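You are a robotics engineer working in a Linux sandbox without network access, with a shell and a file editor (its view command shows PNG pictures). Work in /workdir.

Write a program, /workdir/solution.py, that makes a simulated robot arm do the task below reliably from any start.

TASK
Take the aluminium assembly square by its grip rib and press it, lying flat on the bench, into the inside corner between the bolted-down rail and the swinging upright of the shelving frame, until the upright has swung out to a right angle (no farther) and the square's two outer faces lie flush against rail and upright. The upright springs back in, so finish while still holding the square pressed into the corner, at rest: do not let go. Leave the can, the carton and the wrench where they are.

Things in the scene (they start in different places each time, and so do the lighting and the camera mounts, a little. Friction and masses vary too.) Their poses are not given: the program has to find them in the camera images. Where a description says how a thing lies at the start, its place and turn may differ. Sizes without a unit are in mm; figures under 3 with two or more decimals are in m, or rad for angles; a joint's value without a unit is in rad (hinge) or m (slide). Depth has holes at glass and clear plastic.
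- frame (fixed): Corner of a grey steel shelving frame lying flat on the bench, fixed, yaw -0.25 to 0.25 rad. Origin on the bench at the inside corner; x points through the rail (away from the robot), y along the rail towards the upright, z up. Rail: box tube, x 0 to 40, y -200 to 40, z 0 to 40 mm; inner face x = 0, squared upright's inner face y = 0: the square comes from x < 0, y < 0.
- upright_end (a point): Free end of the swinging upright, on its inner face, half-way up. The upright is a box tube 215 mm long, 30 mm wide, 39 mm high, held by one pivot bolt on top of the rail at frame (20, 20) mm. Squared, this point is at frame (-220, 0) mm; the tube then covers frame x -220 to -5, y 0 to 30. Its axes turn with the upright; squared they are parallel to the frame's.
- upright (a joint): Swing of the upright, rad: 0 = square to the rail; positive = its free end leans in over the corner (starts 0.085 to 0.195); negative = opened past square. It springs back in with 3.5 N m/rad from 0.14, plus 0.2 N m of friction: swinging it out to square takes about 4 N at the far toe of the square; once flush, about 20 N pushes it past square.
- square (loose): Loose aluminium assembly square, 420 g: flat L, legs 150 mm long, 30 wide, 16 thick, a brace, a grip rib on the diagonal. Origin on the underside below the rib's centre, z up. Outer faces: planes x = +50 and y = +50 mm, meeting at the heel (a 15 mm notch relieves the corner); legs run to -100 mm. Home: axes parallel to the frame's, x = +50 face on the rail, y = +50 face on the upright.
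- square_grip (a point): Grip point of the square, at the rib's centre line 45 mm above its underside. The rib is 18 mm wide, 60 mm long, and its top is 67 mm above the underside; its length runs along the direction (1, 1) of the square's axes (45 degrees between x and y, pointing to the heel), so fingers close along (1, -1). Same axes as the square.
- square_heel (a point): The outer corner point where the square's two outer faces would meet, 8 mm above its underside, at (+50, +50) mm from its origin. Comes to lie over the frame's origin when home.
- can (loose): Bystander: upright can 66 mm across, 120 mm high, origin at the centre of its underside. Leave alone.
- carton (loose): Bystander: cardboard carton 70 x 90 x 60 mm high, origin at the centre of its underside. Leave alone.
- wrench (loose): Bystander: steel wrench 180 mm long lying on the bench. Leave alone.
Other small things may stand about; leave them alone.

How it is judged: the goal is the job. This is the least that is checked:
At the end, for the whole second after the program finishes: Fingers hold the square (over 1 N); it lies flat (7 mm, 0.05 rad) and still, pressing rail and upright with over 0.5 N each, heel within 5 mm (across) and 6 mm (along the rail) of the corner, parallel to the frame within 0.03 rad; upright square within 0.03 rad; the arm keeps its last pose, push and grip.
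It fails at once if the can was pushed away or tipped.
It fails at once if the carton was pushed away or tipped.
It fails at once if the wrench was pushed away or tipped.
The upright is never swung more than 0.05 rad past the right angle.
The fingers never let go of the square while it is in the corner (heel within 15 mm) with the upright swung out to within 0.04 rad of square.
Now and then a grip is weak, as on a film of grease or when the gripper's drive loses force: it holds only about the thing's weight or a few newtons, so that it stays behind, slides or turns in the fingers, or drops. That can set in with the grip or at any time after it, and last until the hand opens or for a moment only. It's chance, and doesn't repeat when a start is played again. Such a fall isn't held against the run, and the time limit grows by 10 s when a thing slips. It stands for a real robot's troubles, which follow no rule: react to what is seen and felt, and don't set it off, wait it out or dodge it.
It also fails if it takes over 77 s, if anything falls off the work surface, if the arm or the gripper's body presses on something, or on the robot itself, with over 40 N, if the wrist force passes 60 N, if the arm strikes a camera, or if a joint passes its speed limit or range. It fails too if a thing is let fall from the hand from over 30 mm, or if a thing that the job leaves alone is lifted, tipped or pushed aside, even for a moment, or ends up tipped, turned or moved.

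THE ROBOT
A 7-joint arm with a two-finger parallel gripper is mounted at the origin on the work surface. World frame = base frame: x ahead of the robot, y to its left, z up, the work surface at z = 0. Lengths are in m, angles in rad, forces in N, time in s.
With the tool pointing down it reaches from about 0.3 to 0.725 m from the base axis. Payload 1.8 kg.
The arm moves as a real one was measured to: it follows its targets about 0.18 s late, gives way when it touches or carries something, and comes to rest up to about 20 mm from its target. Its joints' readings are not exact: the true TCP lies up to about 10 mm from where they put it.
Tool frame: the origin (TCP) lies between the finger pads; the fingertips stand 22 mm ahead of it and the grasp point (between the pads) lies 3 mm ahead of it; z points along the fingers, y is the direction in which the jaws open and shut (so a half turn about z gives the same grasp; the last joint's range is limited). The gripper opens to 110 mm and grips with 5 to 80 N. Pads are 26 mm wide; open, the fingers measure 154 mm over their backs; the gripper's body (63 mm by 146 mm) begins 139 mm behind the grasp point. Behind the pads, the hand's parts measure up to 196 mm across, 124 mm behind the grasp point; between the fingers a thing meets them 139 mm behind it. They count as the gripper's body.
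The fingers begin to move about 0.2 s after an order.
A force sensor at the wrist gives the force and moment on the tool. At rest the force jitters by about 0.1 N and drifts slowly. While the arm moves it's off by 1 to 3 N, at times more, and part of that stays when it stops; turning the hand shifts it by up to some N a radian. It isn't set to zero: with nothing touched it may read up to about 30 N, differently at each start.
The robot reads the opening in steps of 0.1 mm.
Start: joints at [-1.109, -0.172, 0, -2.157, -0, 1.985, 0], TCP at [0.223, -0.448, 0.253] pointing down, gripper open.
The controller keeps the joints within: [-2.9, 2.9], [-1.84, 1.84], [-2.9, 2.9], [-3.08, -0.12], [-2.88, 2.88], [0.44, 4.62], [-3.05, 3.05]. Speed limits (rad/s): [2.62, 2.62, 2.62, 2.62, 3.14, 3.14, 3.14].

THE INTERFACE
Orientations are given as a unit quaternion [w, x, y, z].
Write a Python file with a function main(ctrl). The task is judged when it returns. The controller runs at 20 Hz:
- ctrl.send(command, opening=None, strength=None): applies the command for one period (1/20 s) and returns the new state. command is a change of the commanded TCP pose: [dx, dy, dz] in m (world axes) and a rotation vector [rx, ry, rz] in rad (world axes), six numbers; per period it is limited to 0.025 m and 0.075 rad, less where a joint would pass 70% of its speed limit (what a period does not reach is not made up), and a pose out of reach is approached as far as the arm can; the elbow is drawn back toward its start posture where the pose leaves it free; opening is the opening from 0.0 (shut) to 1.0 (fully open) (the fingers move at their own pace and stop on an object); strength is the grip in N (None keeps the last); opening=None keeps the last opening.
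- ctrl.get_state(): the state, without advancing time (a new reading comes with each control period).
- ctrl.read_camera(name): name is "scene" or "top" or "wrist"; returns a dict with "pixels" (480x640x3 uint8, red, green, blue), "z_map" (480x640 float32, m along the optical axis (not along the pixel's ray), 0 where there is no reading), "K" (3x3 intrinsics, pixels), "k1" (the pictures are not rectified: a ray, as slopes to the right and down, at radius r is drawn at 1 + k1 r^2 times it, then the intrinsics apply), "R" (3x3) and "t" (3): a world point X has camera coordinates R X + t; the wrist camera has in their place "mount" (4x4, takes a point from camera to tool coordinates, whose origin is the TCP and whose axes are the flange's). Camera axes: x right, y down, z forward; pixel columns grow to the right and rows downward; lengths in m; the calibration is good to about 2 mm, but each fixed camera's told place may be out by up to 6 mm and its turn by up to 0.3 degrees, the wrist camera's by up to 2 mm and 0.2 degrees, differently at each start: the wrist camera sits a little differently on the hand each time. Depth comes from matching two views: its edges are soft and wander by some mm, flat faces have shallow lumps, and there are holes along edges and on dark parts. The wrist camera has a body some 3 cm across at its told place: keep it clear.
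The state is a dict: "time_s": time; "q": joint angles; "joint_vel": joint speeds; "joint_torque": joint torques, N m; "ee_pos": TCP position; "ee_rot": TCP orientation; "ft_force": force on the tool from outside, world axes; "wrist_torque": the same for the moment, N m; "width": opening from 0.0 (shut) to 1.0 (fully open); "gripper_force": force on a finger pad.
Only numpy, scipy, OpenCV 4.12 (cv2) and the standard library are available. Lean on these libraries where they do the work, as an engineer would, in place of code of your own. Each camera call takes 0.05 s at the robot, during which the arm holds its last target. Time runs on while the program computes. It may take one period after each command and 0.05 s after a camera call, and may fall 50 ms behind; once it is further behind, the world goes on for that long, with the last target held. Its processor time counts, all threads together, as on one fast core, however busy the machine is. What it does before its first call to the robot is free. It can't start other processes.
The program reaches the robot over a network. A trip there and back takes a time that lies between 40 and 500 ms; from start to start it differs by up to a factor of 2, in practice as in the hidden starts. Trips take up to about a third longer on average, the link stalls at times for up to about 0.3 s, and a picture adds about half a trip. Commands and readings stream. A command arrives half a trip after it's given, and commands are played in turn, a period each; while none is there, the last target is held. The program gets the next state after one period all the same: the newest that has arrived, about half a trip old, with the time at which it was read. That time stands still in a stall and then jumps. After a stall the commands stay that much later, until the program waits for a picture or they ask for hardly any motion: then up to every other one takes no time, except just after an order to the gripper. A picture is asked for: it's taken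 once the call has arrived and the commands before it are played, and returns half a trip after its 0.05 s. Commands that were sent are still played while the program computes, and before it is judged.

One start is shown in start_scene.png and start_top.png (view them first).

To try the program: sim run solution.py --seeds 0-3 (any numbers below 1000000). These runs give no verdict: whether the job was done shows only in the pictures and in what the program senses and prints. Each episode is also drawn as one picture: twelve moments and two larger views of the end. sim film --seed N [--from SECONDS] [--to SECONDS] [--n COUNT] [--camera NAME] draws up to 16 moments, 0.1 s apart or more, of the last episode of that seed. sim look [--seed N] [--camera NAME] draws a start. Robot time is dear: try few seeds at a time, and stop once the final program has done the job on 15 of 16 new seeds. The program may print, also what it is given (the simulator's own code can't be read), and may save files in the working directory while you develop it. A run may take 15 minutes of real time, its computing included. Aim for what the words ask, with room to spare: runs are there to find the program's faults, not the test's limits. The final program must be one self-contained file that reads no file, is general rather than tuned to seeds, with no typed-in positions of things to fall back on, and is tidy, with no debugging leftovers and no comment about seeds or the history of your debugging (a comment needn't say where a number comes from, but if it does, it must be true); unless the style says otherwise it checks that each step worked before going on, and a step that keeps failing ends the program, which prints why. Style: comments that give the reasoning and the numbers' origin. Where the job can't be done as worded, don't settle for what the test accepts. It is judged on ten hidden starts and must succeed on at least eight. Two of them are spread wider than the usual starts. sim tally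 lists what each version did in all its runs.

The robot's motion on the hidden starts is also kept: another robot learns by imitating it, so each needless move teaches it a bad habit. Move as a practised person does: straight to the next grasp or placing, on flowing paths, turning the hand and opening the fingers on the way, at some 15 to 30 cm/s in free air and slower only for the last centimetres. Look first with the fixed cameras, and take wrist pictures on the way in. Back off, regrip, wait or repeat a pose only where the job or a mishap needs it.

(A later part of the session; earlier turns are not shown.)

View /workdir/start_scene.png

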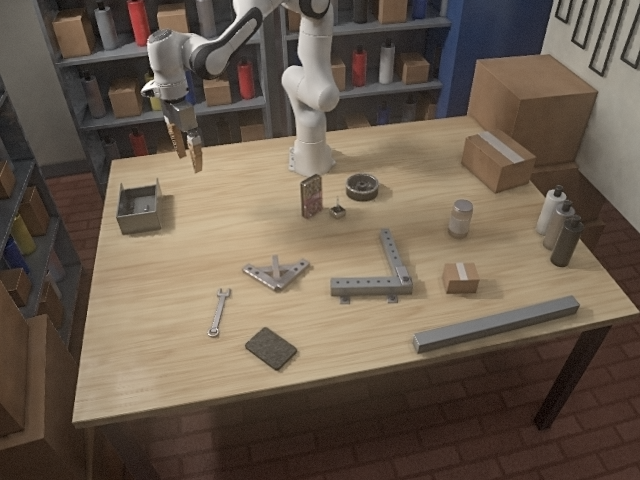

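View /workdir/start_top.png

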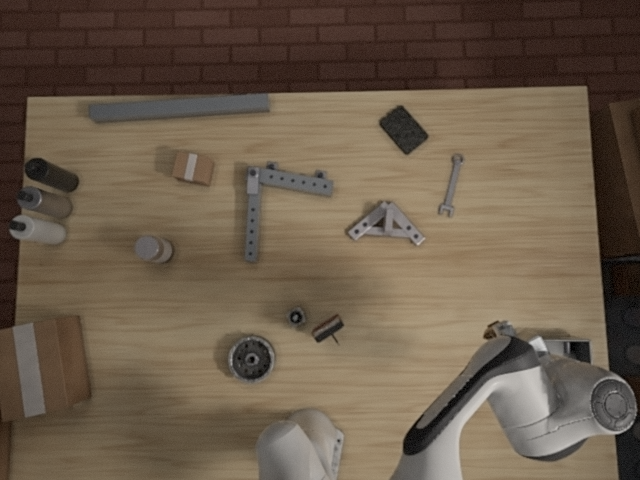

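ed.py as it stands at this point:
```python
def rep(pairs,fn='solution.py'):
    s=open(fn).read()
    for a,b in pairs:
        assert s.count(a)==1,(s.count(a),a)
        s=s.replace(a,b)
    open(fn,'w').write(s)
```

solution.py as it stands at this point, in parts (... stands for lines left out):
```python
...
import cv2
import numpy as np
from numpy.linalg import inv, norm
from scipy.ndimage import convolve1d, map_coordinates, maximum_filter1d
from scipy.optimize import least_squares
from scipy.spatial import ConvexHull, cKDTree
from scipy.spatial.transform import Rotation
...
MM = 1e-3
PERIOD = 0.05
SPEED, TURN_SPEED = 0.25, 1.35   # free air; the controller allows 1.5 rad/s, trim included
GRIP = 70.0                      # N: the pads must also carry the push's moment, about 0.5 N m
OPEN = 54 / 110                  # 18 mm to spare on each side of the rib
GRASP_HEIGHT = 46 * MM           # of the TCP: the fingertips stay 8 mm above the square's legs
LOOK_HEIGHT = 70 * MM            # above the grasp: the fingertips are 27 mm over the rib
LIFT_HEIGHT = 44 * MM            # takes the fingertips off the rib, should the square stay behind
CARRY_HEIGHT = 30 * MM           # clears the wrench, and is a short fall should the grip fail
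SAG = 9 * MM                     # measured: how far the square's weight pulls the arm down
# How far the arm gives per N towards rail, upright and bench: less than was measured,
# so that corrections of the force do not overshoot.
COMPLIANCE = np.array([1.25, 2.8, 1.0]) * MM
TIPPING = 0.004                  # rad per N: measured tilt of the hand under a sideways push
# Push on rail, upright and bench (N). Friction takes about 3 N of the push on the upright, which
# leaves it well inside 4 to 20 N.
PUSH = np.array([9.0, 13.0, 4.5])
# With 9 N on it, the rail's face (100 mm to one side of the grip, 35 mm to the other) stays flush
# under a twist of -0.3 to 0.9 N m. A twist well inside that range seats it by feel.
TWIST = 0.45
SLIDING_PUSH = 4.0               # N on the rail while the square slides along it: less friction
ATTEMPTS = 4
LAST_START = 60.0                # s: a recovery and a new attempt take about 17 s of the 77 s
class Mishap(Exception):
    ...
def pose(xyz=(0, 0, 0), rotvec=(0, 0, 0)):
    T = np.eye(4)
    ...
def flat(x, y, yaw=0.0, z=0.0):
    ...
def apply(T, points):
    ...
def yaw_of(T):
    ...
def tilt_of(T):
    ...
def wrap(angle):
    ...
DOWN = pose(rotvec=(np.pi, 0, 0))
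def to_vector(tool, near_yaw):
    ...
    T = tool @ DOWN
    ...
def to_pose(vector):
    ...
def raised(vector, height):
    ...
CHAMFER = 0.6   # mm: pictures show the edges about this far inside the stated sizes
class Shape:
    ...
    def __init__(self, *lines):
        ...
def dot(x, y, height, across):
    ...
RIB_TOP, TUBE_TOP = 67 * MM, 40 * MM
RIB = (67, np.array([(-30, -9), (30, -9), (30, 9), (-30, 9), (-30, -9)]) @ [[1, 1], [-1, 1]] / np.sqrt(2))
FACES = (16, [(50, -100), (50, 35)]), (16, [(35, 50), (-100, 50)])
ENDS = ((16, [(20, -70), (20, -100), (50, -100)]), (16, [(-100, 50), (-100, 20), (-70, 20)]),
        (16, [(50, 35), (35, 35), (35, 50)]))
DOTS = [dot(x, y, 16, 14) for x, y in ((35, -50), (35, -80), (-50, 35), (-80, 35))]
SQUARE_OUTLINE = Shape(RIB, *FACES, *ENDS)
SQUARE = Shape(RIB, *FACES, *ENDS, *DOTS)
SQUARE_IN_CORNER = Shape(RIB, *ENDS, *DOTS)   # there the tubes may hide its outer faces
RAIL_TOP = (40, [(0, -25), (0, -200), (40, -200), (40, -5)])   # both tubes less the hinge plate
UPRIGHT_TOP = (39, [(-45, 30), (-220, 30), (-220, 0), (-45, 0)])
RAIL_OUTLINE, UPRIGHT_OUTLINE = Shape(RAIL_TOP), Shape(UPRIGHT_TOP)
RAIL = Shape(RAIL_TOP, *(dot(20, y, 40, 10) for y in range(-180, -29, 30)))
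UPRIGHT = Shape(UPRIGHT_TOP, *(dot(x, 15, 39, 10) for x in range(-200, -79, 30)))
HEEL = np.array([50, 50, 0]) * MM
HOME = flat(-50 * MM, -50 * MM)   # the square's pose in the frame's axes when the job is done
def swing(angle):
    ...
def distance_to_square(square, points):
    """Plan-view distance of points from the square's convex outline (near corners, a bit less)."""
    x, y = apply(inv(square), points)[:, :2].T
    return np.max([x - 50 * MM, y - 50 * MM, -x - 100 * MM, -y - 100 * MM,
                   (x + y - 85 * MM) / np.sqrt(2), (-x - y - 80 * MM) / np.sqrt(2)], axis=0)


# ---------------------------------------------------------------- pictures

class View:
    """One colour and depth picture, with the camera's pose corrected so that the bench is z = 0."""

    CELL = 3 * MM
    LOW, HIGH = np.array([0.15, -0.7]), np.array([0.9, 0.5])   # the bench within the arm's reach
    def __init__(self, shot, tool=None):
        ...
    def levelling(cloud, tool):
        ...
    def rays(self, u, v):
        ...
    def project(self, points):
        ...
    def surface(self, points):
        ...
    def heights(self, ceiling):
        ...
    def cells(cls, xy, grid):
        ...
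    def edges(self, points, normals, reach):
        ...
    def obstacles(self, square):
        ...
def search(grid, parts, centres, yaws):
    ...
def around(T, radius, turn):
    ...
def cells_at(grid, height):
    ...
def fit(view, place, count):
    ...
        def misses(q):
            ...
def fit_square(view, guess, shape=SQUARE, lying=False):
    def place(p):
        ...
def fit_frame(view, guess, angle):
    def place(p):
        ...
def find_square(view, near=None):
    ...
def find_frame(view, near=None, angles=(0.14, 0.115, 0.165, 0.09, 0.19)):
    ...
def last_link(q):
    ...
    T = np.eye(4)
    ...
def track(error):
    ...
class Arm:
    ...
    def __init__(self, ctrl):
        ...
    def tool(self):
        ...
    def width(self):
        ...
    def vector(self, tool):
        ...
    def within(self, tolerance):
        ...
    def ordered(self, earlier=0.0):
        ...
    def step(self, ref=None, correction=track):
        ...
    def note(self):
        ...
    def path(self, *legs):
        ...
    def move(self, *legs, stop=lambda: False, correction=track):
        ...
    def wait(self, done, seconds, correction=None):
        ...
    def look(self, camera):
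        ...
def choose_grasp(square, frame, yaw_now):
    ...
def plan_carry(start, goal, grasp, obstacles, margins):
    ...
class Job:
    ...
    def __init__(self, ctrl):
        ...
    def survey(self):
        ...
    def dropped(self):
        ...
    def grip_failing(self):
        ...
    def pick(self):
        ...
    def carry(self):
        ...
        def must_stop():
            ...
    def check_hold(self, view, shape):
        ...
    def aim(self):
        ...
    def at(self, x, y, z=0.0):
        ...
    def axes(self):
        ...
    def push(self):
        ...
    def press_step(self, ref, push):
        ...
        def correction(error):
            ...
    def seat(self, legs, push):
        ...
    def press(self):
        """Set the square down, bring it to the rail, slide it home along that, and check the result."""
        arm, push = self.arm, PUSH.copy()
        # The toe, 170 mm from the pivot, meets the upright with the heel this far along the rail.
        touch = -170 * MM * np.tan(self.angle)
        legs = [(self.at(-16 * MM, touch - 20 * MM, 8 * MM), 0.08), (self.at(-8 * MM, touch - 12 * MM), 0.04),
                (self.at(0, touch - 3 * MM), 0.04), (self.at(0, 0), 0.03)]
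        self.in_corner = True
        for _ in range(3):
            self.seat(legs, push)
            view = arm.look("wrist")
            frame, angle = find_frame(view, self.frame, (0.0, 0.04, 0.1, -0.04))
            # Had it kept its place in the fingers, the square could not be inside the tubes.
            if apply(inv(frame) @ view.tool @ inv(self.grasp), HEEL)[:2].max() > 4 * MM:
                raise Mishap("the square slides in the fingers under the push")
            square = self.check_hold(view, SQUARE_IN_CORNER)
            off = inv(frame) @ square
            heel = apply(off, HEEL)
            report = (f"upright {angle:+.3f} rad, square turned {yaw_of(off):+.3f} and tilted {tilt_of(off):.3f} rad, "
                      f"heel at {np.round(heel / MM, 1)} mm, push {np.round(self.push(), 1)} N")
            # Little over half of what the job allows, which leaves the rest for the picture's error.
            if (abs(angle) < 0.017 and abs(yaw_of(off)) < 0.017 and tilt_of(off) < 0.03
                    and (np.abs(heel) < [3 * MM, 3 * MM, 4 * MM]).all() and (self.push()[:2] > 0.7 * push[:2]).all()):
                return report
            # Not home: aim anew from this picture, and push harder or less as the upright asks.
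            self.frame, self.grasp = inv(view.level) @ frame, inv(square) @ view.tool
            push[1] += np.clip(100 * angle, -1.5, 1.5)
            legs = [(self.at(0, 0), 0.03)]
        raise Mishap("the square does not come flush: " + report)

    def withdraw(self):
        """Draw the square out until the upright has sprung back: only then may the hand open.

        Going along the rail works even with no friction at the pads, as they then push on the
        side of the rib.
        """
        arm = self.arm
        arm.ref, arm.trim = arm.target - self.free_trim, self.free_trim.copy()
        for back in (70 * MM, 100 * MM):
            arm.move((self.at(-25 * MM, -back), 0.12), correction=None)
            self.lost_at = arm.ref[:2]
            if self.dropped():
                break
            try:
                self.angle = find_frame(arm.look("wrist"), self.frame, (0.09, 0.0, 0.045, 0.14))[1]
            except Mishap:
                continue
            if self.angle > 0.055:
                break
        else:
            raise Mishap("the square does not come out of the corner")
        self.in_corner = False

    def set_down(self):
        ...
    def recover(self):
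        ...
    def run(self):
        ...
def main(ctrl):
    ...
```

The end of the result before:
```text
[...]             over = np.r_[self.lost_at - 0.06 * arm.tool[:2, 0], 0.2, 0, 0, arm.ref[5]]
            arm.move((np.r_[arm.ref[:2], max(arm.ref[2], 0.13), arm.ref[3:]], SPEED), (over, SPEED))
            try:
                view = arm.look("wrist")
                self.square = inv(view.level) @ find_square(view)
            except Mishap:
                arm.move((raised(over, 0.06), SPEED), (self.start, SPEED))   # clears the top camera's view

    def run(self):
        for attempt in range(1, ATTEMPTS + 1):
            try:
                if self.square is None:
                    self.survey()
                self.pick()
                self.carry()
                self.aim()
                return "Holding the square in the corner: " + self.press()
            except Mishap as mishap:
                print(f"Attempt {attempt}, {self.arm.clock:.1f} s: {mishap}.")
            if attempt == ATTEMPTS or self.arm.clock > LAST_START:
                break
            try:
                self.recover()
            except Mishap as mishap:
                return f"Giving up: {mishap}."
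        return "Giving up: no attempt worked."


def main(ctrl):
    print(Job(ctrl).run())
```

```bash
cd /workdir; python3 - <<'E'
from ed import rep
rep([
("""            arm.move((self.at(-25 * MM, -back), 0.12), correction=None)
""","""            clear = self.at(-25 * MM, -back)
            if self.dropped():   # empty fingers must not come down on the fallen square
                clear[2] = max(clear[2], arm.tool[2, 3])
            arm.move((clear, 0.12), correction=None)
"""),
("np.array([0.9, 0.5])   # the bench within the arm's reach","np.array([0.9, 0.6])   # the part of the bench that is mapped"),
("Friction takes about 3 N of the push on the upright, which\n# leaves it","Friction takes up to 4 N of the push on the upright, which\n# leaves it"),
("""            report = (f"upright {angle:+.3f} rad, square turned {yaw_of(off):+.3f} and tilted {tilt_of(off):.3f} rad, "
                      f"heel at {np.round(heel / MM, 1)} mm, push {np.round(self.push(), 1)} N")
""","""            report = (f"upright {angle:+.3f} rad, square turned {yaw_of(off):+.3f} and tilted "
                      f"{tilt_of(off):.3f} rad, heel at {np.round(heel / MM, 1)} mm, "
                      f"push {np.round(self.push(), 1)} N")
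"""),
("""                    and (np.abs(heel) < [3 * MM, 3 * MM, 4 * MM]).all() and (self""","""                    and (np.abs(heel) < [3 * MM, 3 * MM, 4 * MM]).all()
                    and (self"""),
])
E
sed -n 232,385p solution.py | head -0; sim run solution.py --seeds 100-107
```

```text
seed 100: ran (15.77 s, 0.53 s of it while the program computed)
  peaks (forces smoothed over 0.04 s; joint_speed as a share of its limit): {'wrist_N': 16.63, 'joint_speed': 0.27}
  printed:
    Holding the square in the corner: upright -0.006 rad, square turned -0.005 and tilted 0.013 rad, heel at [ 0.4 -0.1 -1.7] mm, push [ 7.9 12.7  6.7] N
seed 101: ran (18.42 s, 0.45 s of it while the program computed)
  peaks (forces smoothed over 0.04 s; joint_speed as a share of its limit): {'wrist_N': 15.44, 'joint_speed': 0.41}
  printed:
    Holding the square in the corner: upright +0.002 rad, square turned -0.005 and tilted 0.011 rad, heel at [ 0.3 -1.  -1.5] mm, push [ 7.7 12.7  6.5] N
seed 102: ran (16.1 s, 0.51 s of it while the program computed)
  peaks (forces smoothed over 0.04 s; joint_speed as a share of its limit): {'wrist_N': 16.13, 'joint_speed': 0.36}
  printed:
    Holding the square in the corner: upright -0.007 rad, square turned -0.008 and tilted 0.017 rad, heel at [ 0.2 -1.8 -0.8] mm, push [ 8.4 13.3  7.9] N
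seed 103: ran (15.41 s, 0.51 s of it while the program computed)
  peaks (forces smoothed over 0.04 s; joint_speed as a share of its limit): {'wrist_N': 15.22, 'joint_speed': 0.25}
  printed:
    Holding the square in the corner: upright -0.001 rad, square turned -0.001 and tilted 0.010 rad, heel at [ 0.1 -0.3 -2. ] mm, push [ 7.5 13.2  5.2] N
seed 104: ran (16.8 s, 0.38 s of it while the program computed)
  peaks (forces smoothed over 0.04 s; joint_speed as a share of its limit): {'wrist_N': 16.65, 'joint_speed': 0.32}
  printed:
    Holding the square in the corner: upright -0.003 rad, square turned -0.002 and tilted 0.002 rad, heel at [ 0.1 -0.3 -1.2] mm, push [ 8.2 12.9  7.1] N
seed 105: ran (16.67 s, 0.38 s of it while the program computed)
  peaks (forces smoothed over 0.04 s; joint_speed as a share of its limit): {'wrist_N': 17.16, 'joint_speed': 0.17}
  printed:
    Holding the square in the corner: upright -0.008 rad, square turned -0.008 and tilted 0.007 rad, heel at [ 0.5 -0.4 -1.4] mm, push [ 8.9 12.8  6.3] N
seed 106: ran (16.05 s, 0.38 s of it while the program computed)
  peaks (forces smoothed over 0.04 s; joint_speed as a share of its limit): {'wrist_N': 16.12, 'joint_speed': 0.57}
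  printed:
    Holding the square in the corner: upright +0.004 rad, square turned +0.003 and tilted 0.003 rad, heel at [ 0.5  0.  -0.6] mm, push [ 8.3 12.7  5.6] N
seed 107: ran (14.74 s, 0.42 s of it while the program computed)
  peaks (forces smoothed over 0.04 s; joint_speed as a share of its limit): {'wrist_N': 15.41, 'joint_speed': 0.19}
  printed:
    Holding the square in the corner: upright -0.002 rad, square turned -0.001 and tilted 0.008 rad, heel at [ 0.1 -0.1 -1.6] mm, push [ 8.3 12.6  6.5] N
seed 100 drawn, picture: /workdir/pics/film_39_100.png
seed 101 drawn, picture: /workdir/pics/film_39_101.png
seed 102 drawn, picture: /workdir/pics/film_39_102.png
seed 103 drawn, picture: /workdir/pics/film_39_103.png
seed 104 drawn, picture: /workdir/pics/film_39_104.png
seed 105 drawn, picture: /workdir/pics/film_39_105.png
seed 106 drawn, picture: /workdir/pics/film_39_106.png
seed 107 drawn, picture: /workdir/pics/film_39_107.png
8 run
```

```bash
cd /workdir; sim run solution.py --seeds 108-115; sim look --seed 100 --camera top; ls pics | tail -30
```

```text
seed 108: ran (16.07 s, 0.43 s of it while the program computed)
  peaks (forces smoothed over 0.04 s; joint_speed as a share of its limit): {'wrist_N': 18.09, 'joint_speed': 0.3}
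  printed:
    Holding the square in the corner: upright -0.004 rad, square turned -0.006 and tilted 0.005 rad, heel at [ 0.4 -0.3 -1. ] mm, push [ 7.7 12.7  4. ] N
seed 109: ran (17.38 s, 0.45 s of it while the program computed)
  peaks (forces smoothed over 0.04 s; joint_speed as a share of its limit): {'wrist_N': 14.88, 'joint_speed': 0.21}
  printed:
    Holding the square in the corner: upright -0.006 rad, square turned -0.005 and tilted 0.005 rad, heel at [ 0.3 -0.5 -1.5] mm, push [ 7.5 13.1  5.9] N
seed 110: ran (16.91 s, 0.53 s of it while the program computed)
  peaks (forces smoothed over 0.04 s; joint_speed as a share of its limit): {'wrist_N': 18.07, 'joint_speed': 0.45}
  printed:
    Holding the square in the corner: upright +0.015 rad, square turned +0.006 and tilted 0.007 rad, heel at [ 0.3 -1.7 -2. ] mm, push [ 9.5 14.7  7.7] N
seed 111: ran (16.64 s, 0.47 s of it while the program computed)
  peaks (forces smoothed over 0.04 s; joint_speed as a share of its limit): {'wrist_N': 15.74, 'joint_speed': 0.4}
  printed:
    Holding the square in the corner: upright -0.000 rad, square turned -0.003 and tilted 0.003 rad, heel at [ 0.3 -0.5 -1.2] mm, push [ 7.4 13.   5.4] N
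seed 112: ran (16.35 s, 0.41 s of it while the program computed)
  peaks (forces smoothed over 0.04 s; joint_speed as a share of its limit): {'wrist_N': 15.94, 'joint_speed': 0.28}
  printed:
    Holding the square in the corner: upright +0.004 rad, square turned -0.002 and tilted 0.015 rad, heel at [-0.2 -0.6 -1.3] mm, push [ 8.3 13.2  7.9] N
seed 113: ran (35.53 s, 0.9 s of it while the program computed)
  peaks (forces smoothed over 0.04 s; joint_speed as a share of its limit): {'wrist_N': 17.97, 'joint_speed': 0.47}
  printed:
    Attempt 1, 18.9 s: the square does not come flush: upright +0.025 rad, square turned +0.025 and tilted 0.004 rad, heel at [-1.4  1.5 -3.9] mm, push [ 9.3 15.3  5. ] N.
    Holding the square in the corner: upright +0.000 rad, square turned +0.005 and tilted 0.008 rad, heel at [-0.2  0.3 -1.2] mm, push [ 9.3 13.2  5.6] N
seed 114: ran (15.04 s, 0.42 s of it while the program computed)
  peaks (forces smoothed over 0.04 s; joint_speed as a share of its limit): {'wrist_N': 15.46, 'joint_speed': 0.32}
  printed:
    Holding the square in the corner: upright -0.003 rad, square turned -0.007 and tilted 0.010 rad, heel at [ 0.6 -0.6 -0.9] mm, push [ 7.9 12.8  5.4] N
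seed 115: ran (15.79 s, 0.37 s of it while the program computed)
  peaks (forces smoothed over 0.04 s; joint_speed as a share of its limit): {'wrist_N': 15.94, 'joint_speed': 0.25}
  printed:
    Holding the square in the corner: upright -0.000 rad, square turned -0.005 and tilted 0.004 rad, heel at [ 0.3 -0.4 -0.6] mm, push [ 8.7 12.7  7.2] N
seed 108 drawn, picture: /workdir/pics/film_47_108.png
seed 109 drawn, picture: /workdir/pics/film_47_109.png
seed 110 drawn, picture: /workdir/pics/film_47_110.png
seed 111 drawn, picture: /workdir/pics/film_47_111.png
seed 112 drawn, picture: /workdir/pics/film_47_112.png
seed 113 drawn, picture: /workdir/pics/film_47_113.png
seed 114 drawn, picture: /workdir/pics/film_47_114.png
seed 115 drawn, picture: /workdir/pics/film_47_115.png
8 run
picture: /workdir/pics/look_1.png
film_20_9.png
film_24_10.png
film_24_11.png
film_24_12.png
film_24_9.png
film_25_13.png
film_26_14.png
film_27_15.png
film_28_16.png
film_29_15.png
film_30_3.png
film_31_7.png
film_39_100.png
film_39_101.png
film_39_102.png
film_39_103.png
film_39_104.png
film_39_105.png
film_39_106.png
film_39_107.png
film_47_108.png
film_47_109.png
film_47_110.png
film_47_111.png
film_47_112.png
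film_47_113.png
film_47_114.png
film_47_115.png
film_9_1.png
look_1.png
```

```bash
cd /workdir; cat solution.py rec.py devtail.py > dev.py; sim run dev.py --seeds 113 | tee o1; sim run dev.py --seeds 110; python3 an.py $(grep tag o1 | awk '{print $2}')
```

View /workdir/v2.png

```text
seed 113: ran (35.08 s, 0.83 s of it while the program computed)
  peaks (forces smoothed over 0.04 s; joint_speed as a share of its limit): {'wrist_N': 17.99, 'joint_speed': 0.47}
  printed:
       sq 0.3 [ 538.9 -291.     0.  2327.3    0. ] su 0.79 vs guess [  2.9   1.5   0.  -12.7   0. ]
       frame support 0.63   fr [665.3  -0.9   0.7  49.5   0. ] 0.141
       sq 3.2 [ 538.9 -301.5    0.  2351.7    0. ] su 0.70 vs guess [-0.4  0.4  0.  44.3  0. ]
       sq 8.7 [ 574.2 -121.9   31.5   78.1   20.6] su 0.57 vs guess [-1.5  2.1 -2.3  1.1  9. ]
       frame support 0.19   fr [653.9  -9.7   0.2 112.    0. ] 0.114
       frame support 0.38   fr [662.7  -7.1   0.5  72.2   0. ] 0.041
       sq 15.5 [614.3 -63.4  -1.5 106.7   5.6] su 0.67 vs guess [-0.4 -0.5  0.3 -4.8  8. ]
       frame support 0.38   fr [662.9  -7.1   0.3  73.4   0. ] 0.026
       sq 17.4 [615.7 -62.2  -1.3  93.5   4.3] su 0.67 vs guess [-0.  -0.   0.2 -2.2  3.7]
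       frame support 0.36   fr [665.1  -6.6  -0.2  58.9   0. ] 0.032
       sq 18.8 [616.3 -61.6  -1.5  86.    3.8] su 0.64 vs guess [-0.  -0.1 -0.2 -1.9  4.7]
    Attempt 1, 18.8 s: the square does not come flush: upright +0.032 rad, square turned +0.027 and tilted 0.004 rad, heel at [-3.3 -0.7 -1.3] mm, push [ 9.8 14.7  5.4] N.
       frame support 0.16   fr [668.1  -7.    0.9  25.7   0. ] 0.155
       sq 23.0 [ 595.7 -131.4    0.    57.1    0. ] su 0.72 vs guess [ 1.2 -0.1  0.  20.3  0. ]
       sq 26.6 [ 594.3 -120.7   20.8   62.3    3.7] su 0.51 vs guess [ 2.8  0.7 -1.6  2.   2.5]
       frame support 0.26   fr [660.   -7.9   0.7  70.8   0. ] 0.114
       frame support 0.41   fr [662.9  -7.2   0.7  72.6   0. ] 0.008
       sq 33.5 [616.8 -61.   -0.8  78.5  12.9] su 0.64 vs guess [-0.8 -0.6  0.  -6.2 14.5]
    Holding the square in the corner: upright +0.008 rad, square turned +0.006 and tilted 0.013 rad, heel at [-0.2 -0.1 -2.4] mm, push [ 9.4 13.4  5.2] N trip 0.22 q7 2.21 Mz 0.34 zmax 0.120
    tag r398480
seed 113 drawn, picture: /workdir/pics/film_48_113.png
1 run
seed 110: ran (15.85 s, 0.53 s of it while the program computed)
  peaks (forces smoothed over 0.04 s; joint_speed as a share of its limit): {'wrist_N': 16.83, 'joint_speed': 0.45}
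  printed:
       sq 0.2 [ 498.9 -310.     0.  1169.3    0. ] su 0.81 vs guess [-0.5  1.   0.   9.3  0. ]
       frame support 0.77   fr [621.2 102.3   0.3  -6.8   0. ] 0.124
       sq 3.0 [ 512.7 -317.4    0.  1191.5    0. ] su 0.89 vs guess [-1.3 -0.4  0.  42.3  0. ]
       sq 7.6 [545.3 -10.2  33.4  11.9  23.2] su 0.53 vs guess [ 1.1  0.1 -0.2  2.   8.8]
       frame support 0.28   fr [638.1 100.6   1.7  15.7   0. ] 0.122
       frame support 0.14   fr [643.3 101.1   4.7 -17.5   0. ] 0.045
       sq 12.7 [591.3  50.3   0.1  23.3   3.8] su 0.68 vs guess [-0.2 -0.4  0.5 -1.1  4.4]
       frame support 0.40   fr [639.9 101.8   1.9  18.5   0. ] 0.007
       sq 14.3 [591.3  50.4   0.   20.7   9.2] su 0.64 vs guess [-0.1  0.  -0.1  0.1  7.9]
    Holding the square in the corner: upright +0.007 rad, square turned +0.002 and tilted 0.009 rad, heel at [ 0.4 -0.4 -2.4] mm, push [ 8.1 14.1  5.7] N trip 0.17 q7 2.46 Mz -0.08 zmax 0.090
    tag r454134
seed 110 drawn, picture: /workdir/pics/film_49_110.png
1 run
```

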